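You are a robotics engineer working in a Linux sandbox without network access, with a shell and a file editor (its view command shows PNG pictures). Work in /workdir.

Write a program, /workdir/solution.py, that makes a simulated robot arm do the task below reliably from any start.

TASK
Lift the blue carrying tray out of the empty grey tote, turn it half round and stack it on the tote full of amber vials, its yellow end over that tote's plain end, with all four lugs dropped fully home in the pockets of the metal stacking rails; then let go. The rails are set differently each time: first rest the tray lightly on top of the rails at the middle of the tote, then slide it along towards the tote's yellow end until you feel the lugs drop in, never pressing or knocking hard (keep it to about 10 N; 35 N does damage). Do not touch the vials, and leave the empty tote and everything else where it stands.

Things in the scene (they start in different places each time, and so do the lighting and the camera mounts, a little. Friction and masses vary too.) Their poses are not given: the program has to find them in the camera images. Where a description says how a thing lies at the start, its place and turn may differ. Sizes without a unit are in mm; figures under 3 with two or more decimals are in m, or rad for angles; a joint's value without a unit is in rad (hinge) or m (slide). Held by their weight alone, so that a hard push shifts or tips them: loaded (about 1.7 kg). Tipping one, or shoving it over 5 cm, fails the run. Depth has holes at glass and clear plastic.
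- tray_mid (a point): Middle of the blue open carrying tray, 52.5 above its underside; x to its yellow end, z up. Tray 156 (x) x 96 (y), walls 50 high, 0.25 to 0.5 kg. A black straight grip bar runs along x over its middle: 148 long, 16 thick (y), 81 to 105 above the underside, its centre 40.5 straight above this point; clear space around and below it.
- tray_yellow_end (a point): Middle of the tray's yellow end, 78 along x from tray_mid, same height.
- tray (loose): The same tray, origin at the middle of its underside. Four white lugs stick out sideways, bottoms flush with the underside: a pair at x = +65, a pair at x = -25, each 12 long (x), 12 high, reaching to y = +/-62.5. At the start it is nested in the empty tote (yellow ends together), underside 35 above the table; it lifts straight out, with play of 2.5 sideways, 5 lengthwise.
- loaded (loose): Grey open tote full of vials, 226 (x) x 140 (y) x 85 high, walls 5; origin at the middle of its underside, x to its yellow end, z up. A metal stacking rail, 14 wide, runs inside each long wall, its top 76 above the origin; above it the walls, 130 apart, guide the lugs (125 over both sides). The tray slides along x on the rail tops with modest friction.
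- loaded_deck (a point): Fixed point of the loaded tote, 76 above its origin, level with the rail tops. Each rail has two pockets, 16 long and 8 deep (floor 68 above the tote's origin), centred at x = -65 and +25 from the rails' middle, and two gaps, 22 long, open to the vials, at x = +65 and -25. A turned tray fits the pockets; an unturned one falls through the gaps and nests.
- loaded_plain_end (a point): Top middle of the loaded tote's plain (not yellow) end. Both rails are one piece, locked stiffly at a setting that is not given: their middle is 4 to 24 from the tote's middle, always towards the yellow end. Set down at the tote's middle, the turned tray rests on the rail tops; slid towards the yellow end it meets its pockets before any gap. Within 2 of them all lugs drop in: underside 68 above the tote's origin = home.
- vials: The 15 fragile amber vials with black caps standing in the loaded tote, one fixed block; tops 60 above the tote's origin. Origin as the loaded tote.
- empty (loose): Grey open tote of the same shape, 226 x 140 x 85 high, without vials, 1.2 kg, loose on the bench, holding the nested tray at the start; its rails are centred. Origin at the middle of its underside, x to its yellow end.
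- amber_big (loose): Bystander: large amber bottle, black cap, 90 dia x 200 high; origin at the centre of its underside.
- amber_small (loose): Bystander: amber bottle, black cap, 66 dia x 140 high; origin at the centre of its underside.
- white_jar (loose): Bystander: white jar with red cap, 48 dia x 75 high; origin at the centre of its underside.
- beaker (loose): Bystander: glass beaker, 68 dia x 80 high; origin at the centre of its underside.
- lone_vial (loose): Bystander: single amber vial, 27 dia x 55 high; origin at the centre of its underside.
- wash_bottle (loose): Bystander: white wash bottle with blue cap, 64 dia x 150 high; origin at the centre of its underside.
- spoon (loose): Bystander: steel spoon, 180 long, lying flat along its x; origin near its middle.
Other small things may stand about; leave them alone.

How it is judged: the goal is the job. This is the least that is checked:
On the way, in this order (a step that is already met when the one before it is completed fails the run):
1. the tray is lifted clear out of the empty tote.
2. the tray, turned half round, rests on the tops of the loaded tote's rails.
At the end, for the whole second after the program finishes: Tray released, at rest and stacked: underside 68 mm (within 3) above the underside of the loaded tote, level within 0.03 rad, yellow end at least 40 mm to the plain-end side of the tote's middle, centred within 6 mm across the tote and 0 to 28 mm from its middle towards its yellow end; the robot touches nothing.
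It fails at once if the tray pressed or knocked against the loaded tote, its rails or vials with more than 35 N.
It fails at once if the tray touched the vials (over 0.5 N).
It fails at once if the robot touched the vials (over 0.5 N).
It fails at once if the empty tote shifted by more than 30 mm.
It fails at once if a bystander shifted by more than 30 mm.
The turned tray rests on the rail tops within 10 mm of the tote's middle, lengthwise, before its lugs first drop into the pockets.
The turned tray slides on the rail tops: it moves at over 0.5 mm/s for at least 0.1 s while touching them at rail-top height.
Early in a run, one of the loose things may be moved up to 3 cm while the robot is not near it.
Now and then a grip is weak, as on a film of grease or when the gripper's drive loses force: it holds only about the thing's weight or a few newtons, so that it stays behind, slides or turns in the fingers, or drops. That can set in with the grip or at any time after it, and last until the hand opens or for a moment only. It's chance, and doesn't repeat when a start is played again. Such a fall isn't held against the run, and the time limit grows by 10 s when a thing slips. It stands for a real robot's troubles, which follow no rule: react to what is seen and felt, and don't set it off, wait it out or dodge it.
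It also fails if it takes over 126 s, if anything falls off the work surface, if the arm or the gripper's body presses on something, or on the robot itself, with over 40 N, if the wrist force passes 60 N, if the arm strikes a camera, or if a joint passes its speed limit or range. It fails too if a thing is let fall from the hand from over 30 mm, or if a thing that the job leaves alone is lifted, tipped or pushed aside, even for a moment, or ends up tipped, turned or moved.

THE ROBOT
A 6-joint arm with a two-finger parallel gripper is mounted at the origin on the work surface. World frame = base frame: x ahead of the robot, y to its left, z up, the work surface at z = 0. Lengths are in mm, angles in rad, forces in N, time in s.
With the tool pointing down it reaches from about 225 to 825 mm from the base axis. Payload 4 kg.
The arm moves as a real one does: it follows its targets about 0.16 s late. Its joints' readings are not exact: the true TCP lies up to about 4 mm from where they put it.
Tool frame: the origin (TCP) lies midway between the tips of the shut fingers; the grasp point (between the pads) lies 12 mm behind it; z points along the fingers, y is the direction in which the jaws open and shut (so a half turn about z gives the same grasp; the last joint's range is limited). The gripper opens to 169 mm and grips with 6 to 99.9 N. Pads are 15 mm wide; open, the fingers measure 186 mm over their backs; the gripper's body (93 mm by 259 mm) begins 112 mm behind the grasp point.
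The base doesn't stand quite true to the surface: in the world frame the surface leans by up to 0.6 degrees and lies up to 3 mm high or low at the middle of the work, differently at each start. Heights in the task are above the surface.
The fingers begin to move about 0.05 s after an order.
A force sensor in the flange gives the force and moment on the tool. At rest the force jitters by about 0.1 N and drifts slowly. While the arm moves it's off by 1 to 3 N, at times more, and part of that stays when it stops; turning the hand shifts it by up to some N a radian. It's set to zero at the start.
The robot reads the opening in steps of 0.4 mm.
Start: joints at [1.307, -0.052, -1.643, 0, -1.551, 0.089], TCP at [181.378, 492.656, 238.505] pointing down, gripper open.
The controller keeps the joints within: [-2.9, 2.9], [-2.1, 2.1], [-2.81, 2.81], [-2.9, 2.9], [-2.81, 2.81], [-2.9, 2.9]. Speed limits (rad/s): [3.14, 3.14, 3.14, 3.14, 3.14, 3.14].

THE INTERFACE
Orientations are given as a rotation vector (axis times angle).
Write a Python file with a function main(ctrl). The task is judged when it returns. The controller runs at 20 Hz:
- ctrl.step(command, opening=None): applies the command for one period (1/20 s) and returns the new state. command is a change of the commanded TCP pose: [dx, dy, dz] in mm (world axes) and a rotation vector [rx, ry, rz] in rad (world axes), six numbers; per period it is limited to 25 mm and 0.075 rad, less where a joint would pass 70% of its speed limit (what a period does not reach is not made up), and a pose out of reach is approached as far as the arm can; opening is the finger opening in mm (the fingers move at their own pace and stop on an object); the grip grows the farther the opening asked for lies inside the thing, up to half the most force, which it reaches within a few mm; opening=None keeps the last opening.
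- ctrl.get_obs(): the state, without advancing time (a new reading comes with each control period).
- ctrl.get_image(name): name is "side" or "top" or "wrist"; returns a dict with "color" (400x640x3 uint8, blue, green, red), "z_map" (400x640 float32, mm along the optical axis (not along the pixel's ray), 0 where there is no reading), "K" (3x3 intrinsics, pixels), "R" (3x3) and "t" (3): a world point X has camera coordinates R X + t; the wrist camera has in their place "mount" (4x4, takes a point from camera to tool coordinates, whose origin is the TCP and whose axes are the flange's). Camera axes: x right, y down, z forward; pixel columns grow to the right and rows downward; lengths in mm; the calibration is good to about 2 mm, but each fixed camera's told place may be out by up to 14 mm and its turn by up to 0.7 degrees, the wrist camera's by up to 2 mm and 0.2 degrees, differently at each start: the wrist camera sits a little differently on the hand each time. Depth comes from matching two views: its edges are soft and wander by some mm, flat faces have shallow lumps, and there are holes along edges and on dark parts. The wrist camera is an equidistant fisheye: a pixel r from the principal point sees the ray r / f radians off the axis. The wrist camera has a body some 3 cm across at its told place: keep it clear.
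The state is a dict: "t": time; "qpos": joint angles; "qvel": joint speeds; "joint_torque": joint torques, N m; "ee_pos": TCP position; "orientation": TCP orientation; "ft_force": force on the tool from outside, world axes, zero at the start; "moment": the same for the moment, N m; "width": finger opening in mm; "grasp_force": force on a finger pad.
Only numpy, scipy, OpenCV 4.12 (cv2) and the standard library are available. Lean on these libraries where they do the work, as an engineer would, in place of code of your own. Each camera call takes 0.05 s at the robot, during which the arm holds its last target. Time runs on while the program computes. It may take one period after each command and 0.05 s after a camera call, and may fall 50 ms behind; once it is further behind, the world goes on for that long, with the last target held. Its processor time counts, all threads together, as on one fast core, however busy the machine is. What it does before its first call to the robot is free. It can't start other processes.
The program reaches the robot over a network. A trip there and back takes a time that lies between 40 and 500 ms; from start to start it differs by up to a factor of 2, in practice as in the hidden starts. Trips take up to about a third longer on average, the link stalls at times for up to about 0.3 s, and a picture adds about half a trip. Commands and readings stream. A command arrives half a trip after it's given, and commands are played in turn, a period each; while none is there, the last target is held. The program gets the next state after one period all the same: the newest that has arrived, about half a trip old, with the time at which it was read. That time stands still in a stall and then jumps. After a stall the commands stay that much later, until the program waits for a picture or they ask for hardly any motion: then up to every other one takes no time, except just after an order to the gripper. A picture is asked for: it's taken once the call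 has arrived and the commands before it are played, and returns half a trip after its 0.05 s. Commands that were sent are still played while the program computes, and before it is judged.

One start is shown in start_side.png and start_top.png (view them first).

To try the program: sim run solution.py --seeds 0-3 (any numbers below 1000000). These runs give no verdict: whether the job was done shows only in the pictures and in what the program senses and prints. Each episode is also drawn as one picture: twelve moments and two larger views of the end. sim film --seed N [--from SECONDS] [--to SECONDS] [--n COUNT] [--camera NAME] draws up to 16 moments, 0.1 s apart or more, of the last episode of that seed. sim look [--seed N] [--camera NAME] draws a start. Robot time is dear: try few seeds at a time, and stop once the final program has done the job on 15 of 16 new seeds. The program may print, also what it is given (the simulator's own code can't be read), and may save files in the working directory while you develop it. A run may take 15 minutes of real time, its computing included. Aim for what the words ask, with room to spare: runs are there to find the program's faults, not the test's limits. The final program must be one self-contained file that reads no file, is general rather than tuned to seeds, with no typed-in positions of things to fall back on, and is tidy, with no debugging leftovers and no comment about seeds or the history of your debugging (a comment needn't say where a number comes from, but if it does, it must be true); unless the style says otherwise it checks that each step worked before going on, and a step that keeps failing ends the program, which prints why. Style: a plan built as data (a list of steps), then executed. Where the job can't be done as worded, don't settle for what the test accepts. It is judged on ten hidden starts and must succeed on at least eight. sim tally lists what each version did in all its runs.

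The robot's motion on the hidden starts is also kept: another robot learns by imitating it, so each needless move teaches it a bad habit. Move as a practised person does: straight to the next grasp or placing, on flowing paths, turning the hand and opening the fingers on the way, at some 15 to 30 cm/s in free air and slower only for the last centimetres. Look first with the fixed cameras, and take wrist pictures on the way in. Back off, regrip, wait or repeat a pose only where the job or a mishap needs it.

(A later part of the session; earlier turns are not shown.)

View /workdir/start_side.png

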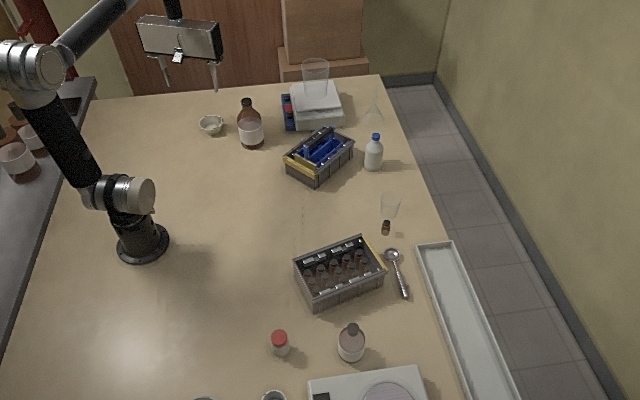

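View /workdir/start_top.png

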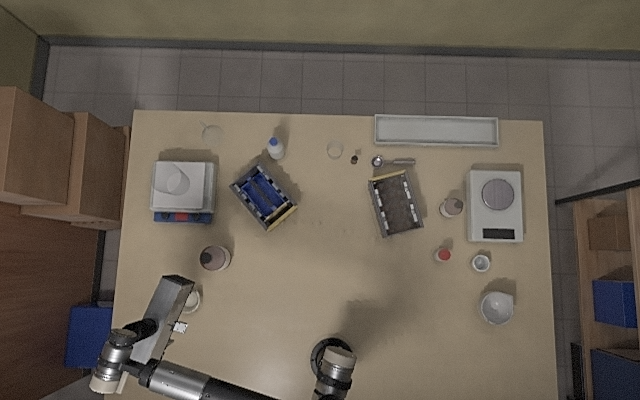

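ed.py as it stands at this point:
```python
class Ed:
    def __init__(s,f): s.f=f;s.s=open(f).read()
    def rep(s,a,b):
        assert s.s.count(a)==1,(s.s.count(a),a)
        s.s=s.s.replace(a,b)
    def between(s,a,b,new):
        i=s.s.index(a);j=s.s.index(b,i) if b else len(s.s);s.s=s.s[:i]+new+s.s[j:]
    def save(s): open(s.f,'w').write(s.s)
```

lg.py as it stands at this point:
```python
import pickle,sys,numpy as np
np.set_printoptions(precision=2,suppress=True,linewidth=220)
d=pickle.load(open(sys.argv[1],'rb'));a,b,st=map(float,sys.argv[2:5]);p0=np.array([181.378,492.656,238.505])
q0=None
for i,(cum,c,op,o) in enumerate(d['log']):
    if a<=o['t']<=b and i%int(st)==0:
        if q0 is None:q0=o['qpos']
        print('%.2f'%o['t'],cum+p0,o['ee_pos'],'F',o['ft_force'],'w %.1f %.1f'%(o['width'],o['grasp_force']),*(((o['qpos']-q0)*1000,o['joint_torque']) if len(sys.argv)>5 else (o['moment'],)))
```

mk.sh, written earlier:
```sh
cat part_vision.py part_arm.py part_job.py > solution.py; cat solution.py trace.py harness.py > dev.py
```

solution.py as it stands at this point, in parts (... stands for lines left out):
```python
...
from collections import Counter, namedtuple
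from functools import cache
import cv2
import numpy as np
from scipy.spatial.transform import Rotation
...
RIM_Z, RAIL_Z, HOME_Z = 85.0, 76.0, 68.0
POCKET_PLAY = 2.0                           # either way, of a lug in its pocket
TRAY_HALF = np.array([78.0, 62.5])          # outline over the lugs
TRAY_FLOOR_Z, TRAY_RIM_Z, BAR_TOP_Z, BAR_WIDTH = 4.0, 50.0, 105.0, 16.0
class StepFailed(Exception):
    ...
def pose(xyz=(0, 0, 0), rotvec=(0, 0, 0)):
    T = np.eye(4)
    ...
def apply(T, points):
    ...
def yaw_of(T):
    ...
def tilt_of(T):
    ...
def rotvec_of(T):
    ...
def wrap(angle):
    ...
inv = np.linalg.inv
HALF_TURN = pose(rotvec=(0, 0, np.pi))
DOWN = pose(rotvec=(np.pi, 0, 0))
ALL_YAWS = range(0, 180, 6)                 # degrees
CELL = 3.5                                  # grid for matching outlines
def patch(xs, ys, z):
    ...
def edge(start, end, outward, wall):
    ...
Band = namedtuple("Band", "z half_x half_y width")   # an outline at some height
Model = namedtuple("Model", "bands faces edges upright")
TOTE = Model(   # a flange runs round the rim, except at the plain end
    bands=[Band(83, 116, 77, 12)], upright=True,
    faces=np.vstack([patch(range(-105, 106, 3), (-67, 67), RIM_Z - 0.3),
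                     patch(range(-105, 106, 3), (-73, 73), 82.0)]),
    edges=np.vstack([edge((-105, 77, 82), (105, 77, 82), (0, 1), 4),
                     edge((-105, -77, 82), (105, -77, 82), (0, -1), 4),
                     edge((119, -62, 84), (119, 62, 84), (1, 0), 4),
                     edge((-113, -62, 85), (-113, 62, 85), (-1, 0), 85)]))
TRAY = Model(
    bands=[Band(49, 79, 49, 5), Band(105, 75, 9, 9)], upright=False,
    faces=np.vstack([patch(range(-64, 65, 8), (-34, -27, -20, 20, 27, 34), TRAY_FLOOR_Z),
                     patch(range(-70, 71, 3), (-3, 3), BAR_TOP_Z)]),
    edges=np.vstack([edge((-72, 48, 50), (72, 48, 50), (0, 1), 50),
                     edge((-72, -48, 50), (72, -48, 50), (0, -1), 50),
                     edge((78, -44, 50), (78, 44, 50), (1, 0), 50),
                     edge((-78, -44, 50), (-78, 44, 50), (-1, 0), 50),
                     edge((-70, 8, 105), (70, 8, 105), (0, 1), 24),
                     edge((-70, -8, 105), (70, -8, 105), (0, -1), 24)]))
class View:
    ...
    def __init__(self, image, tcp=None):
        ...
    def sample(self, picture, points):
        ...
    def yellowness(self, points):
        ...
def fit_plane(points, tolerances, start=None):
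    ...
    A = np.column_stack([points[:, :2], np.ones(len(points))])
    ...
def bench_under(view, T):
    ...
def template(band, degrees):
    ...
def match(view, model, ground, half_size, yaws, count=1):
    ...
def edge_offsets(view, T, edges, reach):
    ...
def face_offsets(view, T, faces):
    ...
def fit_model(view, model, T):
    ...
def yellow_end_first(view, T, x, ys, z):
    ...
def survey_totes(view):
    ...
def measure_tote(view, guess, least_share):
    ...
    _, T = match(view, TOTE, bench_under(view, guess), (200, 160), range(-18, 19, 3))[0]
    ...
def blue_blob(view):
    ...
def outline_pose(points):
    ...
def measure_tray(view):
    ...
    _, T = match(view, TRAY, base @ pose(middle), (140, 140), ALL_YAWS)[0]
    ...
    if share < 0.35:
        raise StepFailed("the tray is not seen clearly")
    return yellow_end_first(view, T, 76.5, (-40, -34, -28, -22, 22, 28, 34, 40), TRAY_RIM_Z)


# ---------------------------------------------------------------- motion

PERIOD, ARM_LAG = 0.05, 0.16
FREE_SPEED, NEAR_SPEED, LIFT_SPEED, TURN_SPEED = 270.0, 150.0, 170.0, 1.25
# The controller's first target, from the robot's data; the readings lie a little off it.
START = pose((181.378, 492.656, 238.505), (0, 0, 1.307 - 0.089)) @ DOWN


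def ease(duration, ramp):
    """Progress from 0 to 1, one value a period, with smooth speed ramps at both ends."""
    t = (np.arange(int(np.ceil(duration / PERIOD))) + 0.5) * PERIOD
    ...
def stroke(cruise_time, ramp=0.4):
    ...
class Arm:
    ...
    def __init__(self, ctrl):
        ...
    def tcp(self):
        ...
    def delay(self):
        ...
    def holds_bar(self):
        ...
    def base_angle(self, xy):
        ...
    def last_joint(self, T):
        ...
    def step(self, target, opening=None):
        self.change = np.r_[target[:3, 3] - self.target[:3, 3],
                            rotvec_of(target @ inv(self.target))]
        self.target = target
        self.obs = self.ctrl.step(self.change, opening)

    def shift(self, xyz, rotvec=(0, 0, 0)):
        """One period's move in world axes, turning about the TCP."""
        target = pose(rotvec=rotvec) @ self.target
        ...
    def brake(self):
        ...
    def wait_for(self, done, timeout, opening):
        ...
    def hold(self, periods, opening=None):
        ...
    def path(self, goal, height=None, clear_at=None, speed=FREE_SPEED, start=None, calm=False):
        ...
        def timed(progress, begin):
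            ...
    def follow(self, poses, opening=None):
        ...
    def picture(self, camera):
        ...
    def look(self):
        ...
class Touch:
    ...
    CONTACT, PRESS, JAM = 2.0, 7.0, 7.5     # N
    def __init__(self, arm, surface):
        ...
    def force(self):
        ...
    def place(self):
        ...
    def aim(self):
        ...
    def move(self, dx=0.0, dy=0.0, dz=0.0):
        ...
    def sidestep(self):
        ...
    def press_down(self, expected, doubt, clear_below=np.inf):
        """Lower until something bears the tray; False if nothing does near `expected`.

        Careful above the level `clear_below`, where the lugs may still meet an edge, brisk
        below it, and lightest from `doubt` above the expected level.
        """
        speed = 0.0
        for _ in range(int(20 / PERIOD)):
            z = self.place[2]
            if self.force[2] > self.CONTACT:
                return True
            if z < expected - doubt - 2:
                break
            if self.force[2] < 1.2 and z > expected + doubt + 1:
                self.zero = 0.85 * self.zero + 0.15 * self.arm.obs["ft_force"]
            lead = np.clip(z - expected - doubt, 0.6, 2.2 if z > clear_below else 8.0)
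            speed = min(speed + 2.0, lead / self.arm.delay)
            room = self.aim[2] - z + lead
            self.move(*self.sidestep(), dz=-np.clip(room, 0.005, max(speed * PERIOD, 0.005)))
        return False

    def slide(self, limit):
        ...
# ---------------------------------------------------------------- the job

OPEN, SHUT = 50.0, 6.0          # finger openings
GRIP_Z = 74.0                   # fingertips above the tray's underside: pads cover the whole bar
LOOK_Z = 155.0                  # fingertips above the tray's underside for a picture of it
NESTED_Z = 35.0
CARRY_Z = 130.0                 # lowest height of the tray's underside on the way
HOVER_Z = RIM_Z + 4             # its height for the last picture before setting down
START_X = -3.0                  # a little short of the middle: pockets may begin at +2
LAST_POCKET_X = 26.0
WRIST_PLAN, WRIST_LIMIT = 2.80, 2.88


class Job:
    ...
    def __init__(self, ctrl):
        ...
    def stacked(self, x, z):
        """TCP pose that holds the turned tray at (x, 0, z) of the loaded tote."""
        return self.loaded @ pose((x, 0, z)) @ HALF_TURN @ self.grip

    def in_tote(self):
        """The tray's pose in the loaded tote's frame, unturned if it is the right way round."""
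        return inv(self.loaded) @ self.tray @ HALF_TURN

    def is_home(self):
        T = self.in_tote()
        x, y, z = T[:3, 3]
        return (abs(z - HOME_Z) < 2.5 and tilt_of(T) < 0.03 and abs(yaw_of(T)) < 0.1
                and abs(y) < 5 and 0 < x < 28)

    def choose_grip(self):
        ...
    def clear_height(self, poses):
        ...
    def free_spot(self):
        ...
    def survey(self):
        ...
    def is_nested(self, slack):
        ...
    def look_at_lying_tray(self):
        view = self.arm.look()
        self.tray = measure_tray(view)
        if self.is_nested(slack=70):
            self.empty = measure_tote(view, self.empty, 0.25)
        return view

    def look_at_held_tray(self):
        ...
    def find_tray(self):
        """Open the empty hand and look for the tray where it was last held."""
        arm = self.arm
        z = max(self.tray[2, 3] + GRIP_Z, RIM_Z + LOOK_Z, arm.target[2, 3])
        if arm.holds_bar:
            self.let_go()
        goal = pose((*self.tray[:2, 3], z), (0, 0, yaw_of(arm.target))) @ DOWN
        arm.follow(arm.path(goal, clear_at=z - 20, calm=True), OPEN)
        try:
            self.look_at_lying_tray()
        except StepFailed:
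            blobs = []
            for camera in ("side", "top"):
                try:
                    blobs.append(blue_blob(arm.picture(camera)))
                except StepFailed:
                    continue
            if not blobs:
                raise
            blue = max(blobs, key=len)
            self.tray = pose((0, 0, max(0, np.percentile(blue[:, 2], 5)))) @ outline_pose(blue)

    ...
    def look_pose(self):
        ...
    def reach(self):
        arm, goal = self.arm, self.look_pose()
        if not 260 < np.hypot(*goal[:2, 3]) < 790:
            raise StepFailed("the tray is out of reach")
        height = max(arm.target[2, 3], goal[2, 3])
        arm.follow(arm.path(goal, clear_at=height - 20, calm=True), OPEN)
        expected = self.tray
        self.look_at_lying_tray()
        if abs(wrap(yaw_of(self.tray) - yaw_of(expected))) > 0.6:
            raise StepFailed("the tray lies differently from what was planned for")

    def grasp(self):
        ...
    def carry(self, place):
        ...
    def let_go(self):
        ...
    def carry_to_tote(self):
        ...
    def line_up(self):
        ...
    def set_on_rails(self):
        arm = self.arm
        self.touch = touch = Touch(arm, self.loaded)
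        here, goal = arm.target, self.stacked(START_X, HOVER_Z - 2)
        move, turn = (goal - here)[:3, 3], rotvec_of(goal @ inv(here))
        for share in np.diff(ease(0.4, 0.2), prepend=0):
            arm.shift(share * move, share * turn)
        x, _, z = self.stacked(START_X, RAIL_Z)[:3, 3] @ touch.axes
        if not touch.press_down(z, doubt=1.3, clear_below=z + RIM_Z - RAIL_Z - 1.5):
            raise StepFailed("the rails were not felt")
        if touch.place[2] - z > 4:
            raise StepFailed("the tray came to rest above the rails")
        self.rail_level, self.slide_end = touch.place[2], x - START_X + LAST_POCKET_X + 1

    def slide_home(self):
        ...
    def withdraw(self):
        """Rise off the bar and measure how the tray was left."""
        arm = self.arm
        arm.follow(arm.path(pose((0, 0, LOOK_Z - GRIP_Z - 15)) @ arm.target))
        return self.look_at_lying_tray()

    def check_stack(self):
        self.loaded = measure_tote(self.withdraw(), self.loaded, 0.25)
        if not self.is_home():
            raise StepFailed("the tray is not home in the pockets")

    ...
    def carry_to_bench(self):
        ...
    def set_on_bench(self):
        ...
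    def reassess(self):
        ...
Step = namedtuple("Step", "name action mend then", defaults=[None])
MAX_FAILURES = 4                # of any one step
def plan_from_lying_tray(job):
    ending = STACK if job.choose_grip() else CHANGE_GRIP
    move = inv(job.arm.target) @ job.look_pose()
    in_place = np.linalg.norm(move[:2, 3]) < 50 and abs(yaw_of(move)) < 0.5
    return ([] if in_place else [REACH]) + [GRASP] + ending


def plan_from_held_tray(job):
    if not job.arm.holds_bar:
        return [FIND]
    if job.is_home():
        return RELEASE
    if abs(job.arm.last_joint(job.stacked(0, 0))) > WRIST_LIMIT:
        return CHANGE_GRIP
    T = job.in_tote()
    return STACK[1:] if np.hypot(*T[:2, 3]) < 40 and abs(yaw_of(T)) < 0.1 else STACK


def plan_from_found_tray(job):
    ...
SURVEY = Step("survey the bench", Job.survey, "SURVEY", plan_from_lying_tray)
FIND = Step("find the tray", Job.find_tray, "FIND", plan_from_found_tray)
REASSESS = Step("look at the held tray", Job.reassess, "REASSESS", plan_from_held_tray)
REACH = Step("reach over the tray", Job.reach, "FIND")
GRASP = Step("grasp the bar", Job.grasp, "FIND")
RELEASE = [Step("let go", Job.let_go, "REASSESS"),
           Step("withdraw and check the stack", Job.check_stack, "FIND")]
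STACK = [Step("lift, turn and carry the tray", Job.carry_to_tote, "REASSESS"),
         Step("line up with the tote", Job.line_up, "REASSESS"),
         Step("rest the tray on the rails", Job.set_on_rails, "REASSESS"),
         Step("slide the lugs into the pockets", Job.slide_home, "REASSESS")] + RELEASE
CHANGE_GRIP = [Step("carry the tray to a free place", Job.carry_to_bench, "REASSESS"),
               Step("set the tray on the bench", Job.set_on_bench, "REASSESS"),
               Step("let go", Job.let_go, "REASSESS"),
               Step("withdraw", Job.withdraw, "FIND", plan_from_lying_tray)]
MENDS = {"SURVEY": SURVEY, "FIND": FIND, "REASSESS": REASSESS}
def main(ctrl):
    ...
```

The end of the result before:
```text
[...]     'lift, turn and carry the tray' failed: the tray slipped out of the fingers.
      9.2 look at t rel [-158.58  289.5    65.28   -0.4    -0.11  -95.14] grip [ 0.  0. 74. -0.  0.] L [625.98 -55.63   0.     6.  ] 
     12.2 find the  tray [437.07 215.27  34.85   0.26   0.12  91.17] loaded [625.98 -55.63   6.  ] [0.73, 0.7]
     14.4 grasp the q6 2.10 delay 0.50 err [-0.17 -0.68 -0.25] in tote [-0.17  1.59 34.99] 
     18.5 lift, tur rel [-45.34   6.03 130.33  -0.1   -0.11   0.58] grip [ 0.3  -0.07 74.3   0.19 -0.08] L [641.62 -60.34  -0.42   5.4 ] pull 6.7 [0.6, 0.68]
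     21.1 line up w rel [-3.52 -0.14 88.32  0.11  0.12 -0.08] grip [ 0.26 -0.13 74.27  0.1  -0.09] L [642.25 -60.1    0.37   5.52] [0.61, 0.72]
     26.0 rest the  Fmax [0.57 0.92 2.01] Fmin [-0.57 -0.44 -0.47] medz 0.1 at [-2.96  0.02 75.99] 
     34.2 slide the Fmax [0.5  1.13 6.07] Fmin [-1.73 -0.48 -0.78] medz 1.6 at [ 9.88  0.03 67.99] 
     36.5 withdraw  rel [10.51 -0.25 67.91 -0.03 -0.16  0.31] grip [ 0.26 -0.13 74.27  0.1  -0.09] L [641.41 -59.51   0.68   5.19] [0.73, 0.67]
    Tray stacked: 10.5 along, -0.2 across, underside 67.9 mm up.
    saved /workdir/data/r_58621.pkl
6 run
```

```bash
cd /workdir; python - <<'E'
from ed import Ed
e=Ed('part_arm.py')
e.rep('''        self.target = target
        self.obs = self.ctrl.step(self.change, opening)
''','''        self.target = target
        parts = 1 + int(max(np.linalg.norm(self.change[:3]) / MAX_SHIFT,
                            np.linalg.norm(self.change[3:]) / MAX_TURN))
        for _ in range(parts):
            self.obs = self.ctrl.step(self.change / parts, opening)
''')
e.rep("PERIOD, ARM_LAG = 0.05, 0.16\n","PERIOD, ARM_LAG = 0.05, 0.16\nMAX_SHIFT, MAX_TURN = 24.9, 0.0749          # a period; the controller drops any excess\n")
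e.rep("expected - doubt, 0.6,","expected - doubt, 0.7,")
e.save()
e=Ed('part_job.py')
e.rep("HOVER_Z = RIM_Z + 4 ","HOVER_Z = RIM_Z + 6 ")
e.between("        here, goal = arm.target, self.stacked","        x, _, z = self.stacked",'''        here, goal = arm.target, self.stacked(START_X, RIM_Z + 1.5)
        move, turn = (goal - here)[:3, 3], rotvec_of(goal @ inv(here))
        downs = np.diff(ease(0.6 + 0.3 * abs(self.in_tote()[1, 3]), 0.2), prepend=0)
        overs = np.r_[np.diff(ease(0.3, 0.15), prepend=0), np.zeros(len(downs))]
        for down, over in zip(downs, overs):     # true it up before the lugs reach the rim
            arm.shift(move * (over, over, down), over * turn)
''')
e.rep("doubt=1.3, clear","doubt=1.1, clear")
e.rep('''            self.empty = measure_tote(view, self.empty, 0.25)
        return view
''','''            self.empty = measure_tote(view, self.empty, 0.25)
        elif np.hypot(*self.in_tote()[:2, 3]) < 70:
            self.loaded = measure_tote(view, self.loaded, 0.15)
''')
e.rep('''        return self.look_at_lying_tray()
''','''        self.look_at_lying_tray()
''')
e.rep('''        self.loaded = measure_tote(self.withdraw(), self.loaded, 0.25)
''','''        self.withdraw()
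''')
e.rep('''    def is_home(self):''','''    def is_over_rails(self):
        T = self.in_tote()
        return np.hypot(*T[:2, 3]) < 40 and abs(yaw_of(T)) < 0.1

    def is_home(self):''')
e.rep('''    T = job.in_tote()
    return STACK[1:] if np.hypot(*T[:2, 3]) < 40 and abs(yaw_of(T)) < 0.1 else STACK
''','''    return STACK[1:] if job.is_over_rails() else STACK
''')
e.rep('''    ending = STACK if job.choose_grip() else CHANGE_GRIP
''','''    if job.choose_grip():
        ending = STACK[1:] if job.is_over_rails() else STACK
    else:
        ending = CHANGE_GRIP
''')
e.save()
E
cat > inject.py <<'E'

_INJ=__INJ__
_st={'done':False}
_step0=Arm.step
_job=[]
_init0=Job.__init__
def _init(s,c): _init0(s,c);_job.append(s)
Job.__init__=_init
def _step(arm,target,opening=None):
    job=_job[0];kind,a,n=_INJ
    if not _st['done'] and arm.holds_bar and arm.obs['grasp_force']>30 and job.unloaded is not None:
        U=target@inv(job.grip);de=np.hypot(*(U-job.empty)[:2,3]);dl=np.hypot(*(U-job.loaded)[:2,3])
        if {'frac':de/(de+dl)>a,'low':dl<15 and U[2,3]-job.loaded[2,3]<a,'slide':job.rail_level is not None and (inv(job.loaded)@U)[0,3]>a}[kind]:
            _st.update(done=True,n=n);print('inject at',arm.obs['t'])
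    if _st.get('n',-1)>=0:
        opening=(17.5 if _st['n']>0 else SHUT);_st['n']-=1
    _step0(arm,target,opening)
Arm.step=_step
E
sh mk.sh
inj(){ (cat solution.py trace.py; sed "s/__INJ__/$1/" inject.py; cat harness.py) > inj$2.py; sim run inj$2.py --seeds $2 | grep -v -e survey -e 'let go'; }
inj "('frac',0.42,8)" 30; inj "('frac',0.08,8)" 31;  inj "('low',100,8)" 32
```

```text
seed 30: stopped at 43.32 s: the force at the wrist passed 60 N (43.32 s, 0.65 s of it while the program computed)
  peaks (forces smoothed over 0.04 s; joint_speed as a share of its limit): {'wrist_N': 62.4, 'joint_speed': 0.41}
  printed:
      6.0 reach ove tray [654.14 -88.13  37.96  -0.31   0.59 138.33] loaded [500. 140.   3.] [0.74, 0.67]
      7.9 grasp the q6 0.67 delay 0.55 err [ 0.17  0.39 -0.31] in tote [ 0.14 -0.82 34.87] 
    inject at 10.1167
     12.0 lift, tur rel [ 40.7  -94.77 132.57   0.14  -0.48 -19.72] grip [ 0.  0. 74. -0.  0.] L [500. 140.   0.   3.] pull 6.0 
    'lift, turn and carry the tray' failed: the tray slipped out of the fingers.
     12.0 look at t rel [ 40.7  -94.77 132.57   0.14  -0.48 -19.72] grip [ 0.  0. 74. -0.  0.] L [500. 140.   0.   3.] 
     17.0 find the  tray [464.32  64.92  29.1    0.     0.    90.22] loaded [500. 140.   3.] [0.0]
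     20.7 reach ove tray [464.32  64.92  29.1    0.     0.    90.22] loaded [500. 140.   3.] [0.0]
    'reach over the tray' failed: the tray is not seen clearly.
     25.7 find the  tray [450.14  54.69  28.2    0.     0.   130.41] loaded [500. 140.   3.] [0.0]
     28.7 reach ove tray [450.14  54.69  28.2    0.     0.   130.41] loaded [500. 140.   3.] [0.0]
    'reach over the tray' failed: the tray is not seen clearly.
     33.7 find the  tray [475.6   55.13  28.27   0.     0.    98.34] loaded [500. 140.   3.] [0.0]
     36.7 reach ove tray [475.6   55.13  28.27   0.     0.    98.34] loaded [500. 140.   3.] [0.0]
    'reach over the tray' failed: the tray is not seen clearly.
     41.7 find the  tray [463.97  29.73  26.04   0.     0.    89.65] loaded [500. 140.   3.] [0.0]
     43.0 grasp the q6 1.74 delay 0.64 err [  0.18   0.49 -81.28] in tote [220.16  40.44  25.4 ] 
    saved /workdir/data/r_45730.pkl
seed 30 drawn, picture: /workdir/pics/film_29_30.png
1 run
seed 31: ran (44.93 s, 0.65 s of it while the program computed)
  peaks (forces smoothed over 0.04 s; joint_speed as a share of its limit): {'wrist_N': 5.58, 'joint_speed': 0.49}
  printed:
      5.9 reach ove tray [596.78 106.21  38.02   0.1   -0.53  59.46] loaded [ 524.5 -143.5   -0. ] [0.74, 0.69]
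      7.7 grasp the q6 2.35 delay 0.53 err [-1.1  -0.74 -0.61] in tote [ 0.69 -0.08 35.  ] 
    inject at 9.575
     11.0 lift, tur rel [ 49.33 189.4  134.33   0.51   0.42 -89.3 ] grip [ 0.  0. 74. -0.  0.] L [ 524.5 -143.5    0.    -0. ] pull 5.6 
    'lift, turn and carry the tray' failed: the tray slipped out of the fingers.
     11.0 look at t rel [ 49.33 189.4  134.33   0.51   0.42 -89.3 ] grip [ 0.  0. 74. -0.  0.] L [ 524.5 -143.5    0.    -0. ] 
     14.4 find the  tray [582.58  90.15  83.22   3.42  -1.53  70.01] loaded [ 524.5 -143.5   -0. ] [0.72]
     18.1 reach ove tray [580.27  91.56  83.07   3.53  -1.79  70.09] loaded [ 524.5 -143.5   -0. ] [0.78]
     19.9 grasp the q6 2.10 delay 0.60 err [ 0.15 -0.46 -0.37] in tote [-19.83   6.58  80.28] 
     24.0 lift, tur rel [  7.1   -4.2  131.66   0.02   0.89   0.99] grip [ 0.62 -1.39 73.66 -0.12 -0.35] L [ 489.36 -139.79   -0.56   -1.26] pull 6.1 [0.59, 0.45]
     26.6 line up w rel [-3.6   1.99 89.61  0.39 -0.1  -0.2 ] grip [ 0.4  -1.29 73.69 -0.53 -0.2 ] L [ 490.02 -141.11    0.83   -0.97] [0.6, 0.67]
     32.4 rest the  Fmax [0.58 0.95 2.13] Fmin [-0.8  -0.47 -0.42] medz 0.2 at [-2.89 -0.08 76.2 ] 
     40.8 slide the Fmax [0.55 1.08 7.44] Fmin [-1.59 -0.58 -0.94] medz 0.7 at [ 7.75 -0.16 68.21] 
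     43.3 withdraw  rel [ 8.23 -0.92 68.05  0.2   0.    0.51] grip [ 0.4  -1.29 73.69 -0.53 -0.2 ] L [ 489.86 -140.13    0.98   -1.44] [0.74, 0.66]
    Tray stacked: 8.2 along, -0.9 across, underside 68.1 mm up.
    saved /workdir/data/r_18964.pkl
seed 31 drawn, picture: /workdir/pics/film_30_31.png
1 run
seed 32: ran (35.84 s, 0.6 s of it while the program computed)
  peaks (forces smoothed over 0.04 s; joint_speed as a share of its limit): {'wrist_N': 10.59, 'joint_speed': 0.17}
  printed:
      4.8 reach ove tray [589.93 160.07  39.81  -0.39   0.26 175.39] loaded [538.5 -28.   -6. ] [0.76, 0.69]
      6.5 grasp the q6 0.42 delay 0.45 err [ 0.22  0.4  -0.36] in tote [ 0.71 -0.92 34.85] 
     10.1 lift, tur rel [-54.39  14.23 125.95  -0.31   0.38   0.26] grip [ 0.78  0.58 74.2   0.08  0.02] L [563.28 -43.83   4.3   -5.93] pull 6.3 [0.62, 0.63]
    inject at 11.325
     15.6 line up w rel [-2.7   0.76 91.    0.29  0.02  0.24] grip [ 2.8   0.63 90.98 -0.01 -0.1 ] L [562.4  -42.94   4.82  -6.38] [0.65, 0.75, 0.65, 0.77]
     20.8 rest the  Fmax [0.61 0.8  2.22] Fmin [-1.05 -0.39 -1.  ] medz -0.2 at [-2.91 -0.01 75.83] 
     32.0 slide the Fmax [0.6  0.45 6.28] Fmin [-2.37 -0.72 -0.78] medz 3.5 at [22.86 -0.16 67.89] 
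     34.3 withdraw  rel [22.27 -0.64 67.9  -0.01 -0.01 -0.53] grip [ 2.8   0.63 90.98 -0.01 -0.1 ] L [561.94 -42.21   5.08  -6.19] [0.8, 0.65]
    Tray stacked: 22.3 along, -0.6 across, underside 67.9 mm up.
    saved /workdir/data/r_75230.pkl
seed 32 drawn, picture: /workdir/pics/film_31_32.png
1 run
```

View /workdir/pics/film_29_30.png

```bash
cd /workdir; sim film --seed 30 --from 10.2 --to 12.4 --n 12; python lg.py data/r_45730.pkl 10 12.2 1; python - <<'E'
import pickle,cv2,numpy as np
d=pickle.load(open('/workdir/data/r_45730.pkl','rb'))
cv2.imwrite('/workdir/pics/w.png',np.vstack([np.hstack([p[1]['color'] for p in d['pics'][i:i+2]]) for i in (2,4)]))
E
```

View /workdir/pics/w.png

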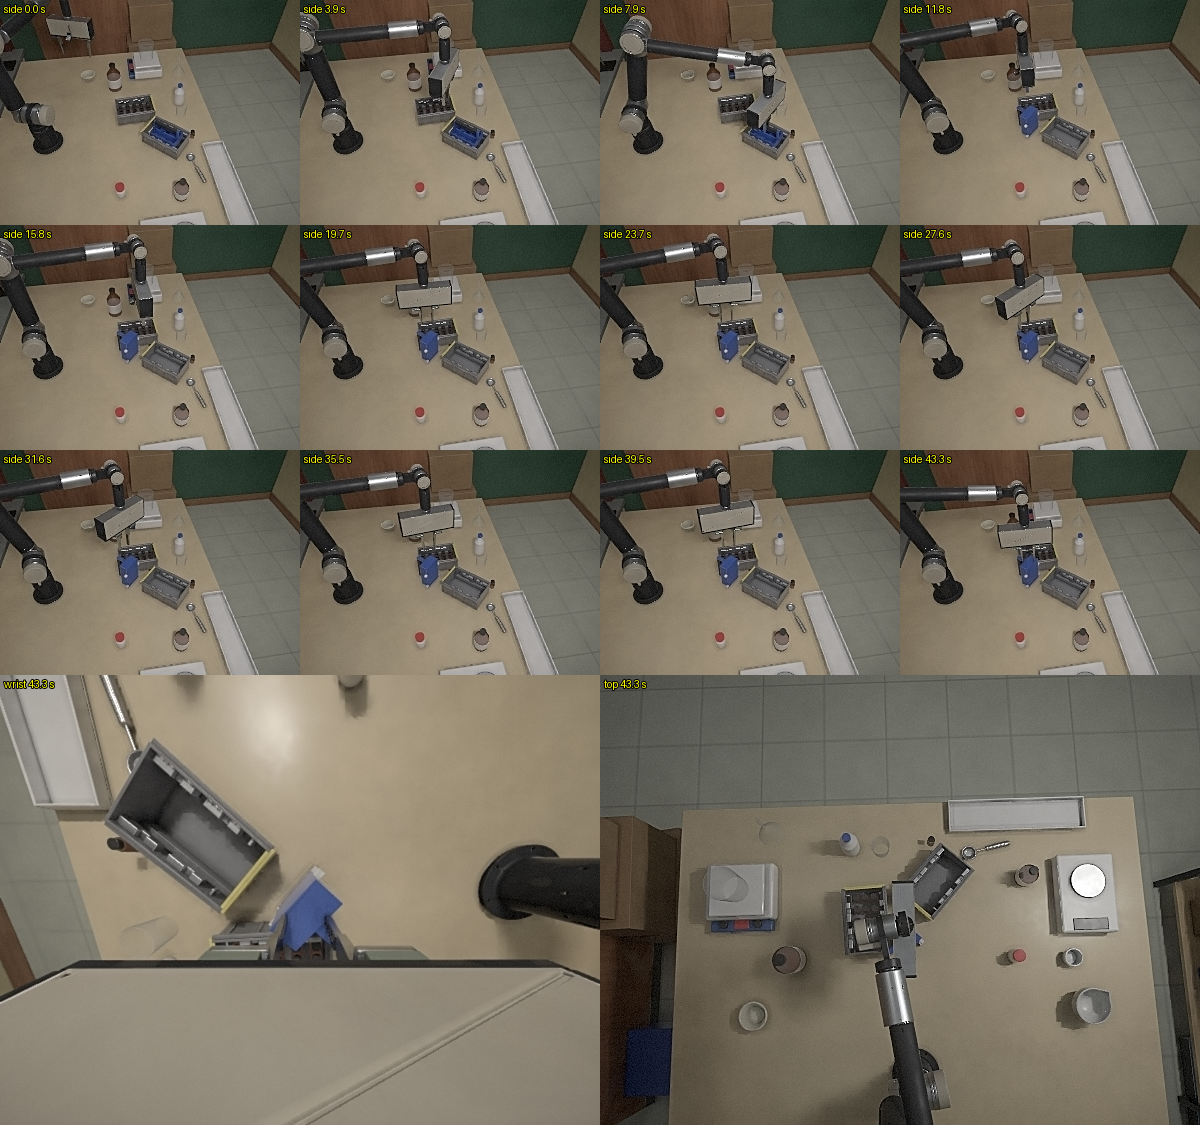

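```text
picture: /workdir/pics/part_2_30.png
10.02 [603.28 -26.78 204.  ] [653.31 -88.83 166.97] F [ 2.95 -1.72 -5.37] w 15.5 49.9 [ 0.02  0.09 -0.14]
10.07 [594.96 -16.45 204.  ] [653.37 -88.83 173.78] F [ 3.76 -1.47 -4.45] w 15.5 49.9 [ 0.01  0.08 -0.14]
10.12 [586.63  -6.13 204.  ] [653.37 -88.83 180.24] F [ 3.41 -1.14 -3.17] w 15.5 49.9 [ 0.01  0.07 -0.13]
10.12 [578.3   4.2 204. ] [653.36 -88.83 181.26] F [ 3.57 -1.8  -3.88] w 15.5 49.9 [ 0.01  0.07 -0.14]
10.18 [569.97  14.52 204.  ] [653.29 -88.7  186.98] F [ 4.05 -2.77 -3.17] w 15.5 49.9 [-0.12  0.08 -0.15]
10.22 [561.65  24.85 204.  ] [652.45 -87.59 191.91] F [ 5.33 -2.3  -2.82] w 15.5 49.9 [-0.16 -0.09 -0.16]
10.31 [553.32  35.17 204.  ] [648.63 -82.79 199.07] F [ 3.76 -2.33 -2.92] w 15.5 49.9 [-0.14  0.1  -0.16]
10.36 [544.99  45.5  204.  ] [645.7  -77.91 202.48] F [ 5.49 -2.85 -2.53] w 15.5 49.9 [-0.2  -0.2  -0.15]
10.39 [536.66  55.82 204.  ] [642.48 -73.74 203.85] F [ 5.99 -3.1  -2.51] w 15.5 49.9 [-0.13 -0.1  -0.17]
10.44 [528.34  66.15 204.  ] [636.33 -66.27 204.88] F [ 4.56 -3.09 -3.33] w 15.5 49.9 [-0.11  0.01 -0.17]
10.49 [520.01  76.47 204.  ] [629.2  -57.68 205.41] F [ 3.81 -2.95 -3.08] w 15.5 49.9 [-0.09 -0.02 -0.16]
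10.53 [511.68  86.8  204.  ] [622.59 -49.86 205.72] F [ 5.23 -2.17 -3.85] w 15.5 49.9 [-0.04  0.02 -0.17]
10.58 [503.41  97.06 204.  ] [614.35 -40.   205.96] F [ 3.26 -2.82 -4.51] w 15.5 49.9 [-0.01  0.09 -0.16]
10.63 [495.53 106.82 204.  ] [606.23 -29.85 206.13] F [ 3.77 -2.35 -4.62] w 15.5 49.9 [ 0.01  0.06 -0.15]
10.71 [488.42 115.64 204.  ] [594.2  -14.4  206.85] F [ 3.54 -1.53 -1.08] w 16.9 0.0 [ 0.01  0.07 -0.15]
10.76 [482.37 123.14 204.  ] [586.18  -4.02 207.43] F [ 4.09 -1.72 -1.09] w 17.2 0.0 [ 0.02  0.06 -0.14]
10.82 [477.55 129.11 204.  ] [576.57   8.06 207.7 ] F [ 2.02 -2.02  0.6 ] w 17.6 0.0 [ 0.02  0.06 -0.14]
10.87 [474.04 133.47 204.  ] [568.19  18.38 207.83] F [ 3.21 -0.14 -0.05] w 17.6 0.0 [ 0.01  0.05 -0.14]
10.92 [471.77 136.29 204.  ] [560.66  28.46 207.95] F [ 3.1   6.47 -0.12] w 17.6 0.0 [ 0.75  0.15 -0.13]
10.97 [470.55 137.8  204.  ] [556.19  34.36 207.52] F [ 3.84 -1.06 -0.23] w 17.6 0.0 [-0.06  0.05 -0.15]
11.02 [470.1  138.36 204.  ] [550.83  40.16 206.9 ] F [ 5.35 -5.15 -0.34] w 17.6 0.0 [-0.45 -0.   -0.17]
11.06 [470.04 138.43 204.  ] [544.96  47.49 206.57] F [ 3.83 -1.38  0.24] w 17.6 0.0 [ 0.02 -0.01 -0.15]
11.09 [470.04 138.43 204.  ] [540.07  53.65 206.47] F [ 3.27 -1.77 -0.07] w 17.6 0.0 [-0.05  0.04 -0.15]
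11.14 [470.04 138.43 204.  ] [532.52  63.43 206.45] F [ 3.08 -1.62 -0.37] w 14.8 0.0 [-0.    0.05 -0.15]
11.19 [470.04 138.43 204.  ] [524.79  73.53 206.48] F [ 3.87 -0.81 -0.12] w 9.2 0.0 [-0.    0.03 -0.15]
11.27 [470.04 138.43 204.  ] [512.66  88.71 206.54] F [ 3.01 -0.57  0.1 ] w 6.7 0.0 [ 0.01  0.07 -0.12]
12.07 [470.04 138.43 204.06] [470.81 137.25 204.05] F [3.17 0.41 0.05] w 6.0 0.0 [-0.    0.04 -0.11]
12.12 [470.04 138.43 204.54] [471.   137.18 204.03] F [ 2.51  0.16 -0.31] w 6.0 0.0 [-0.    0.04 -0.1 ]
```

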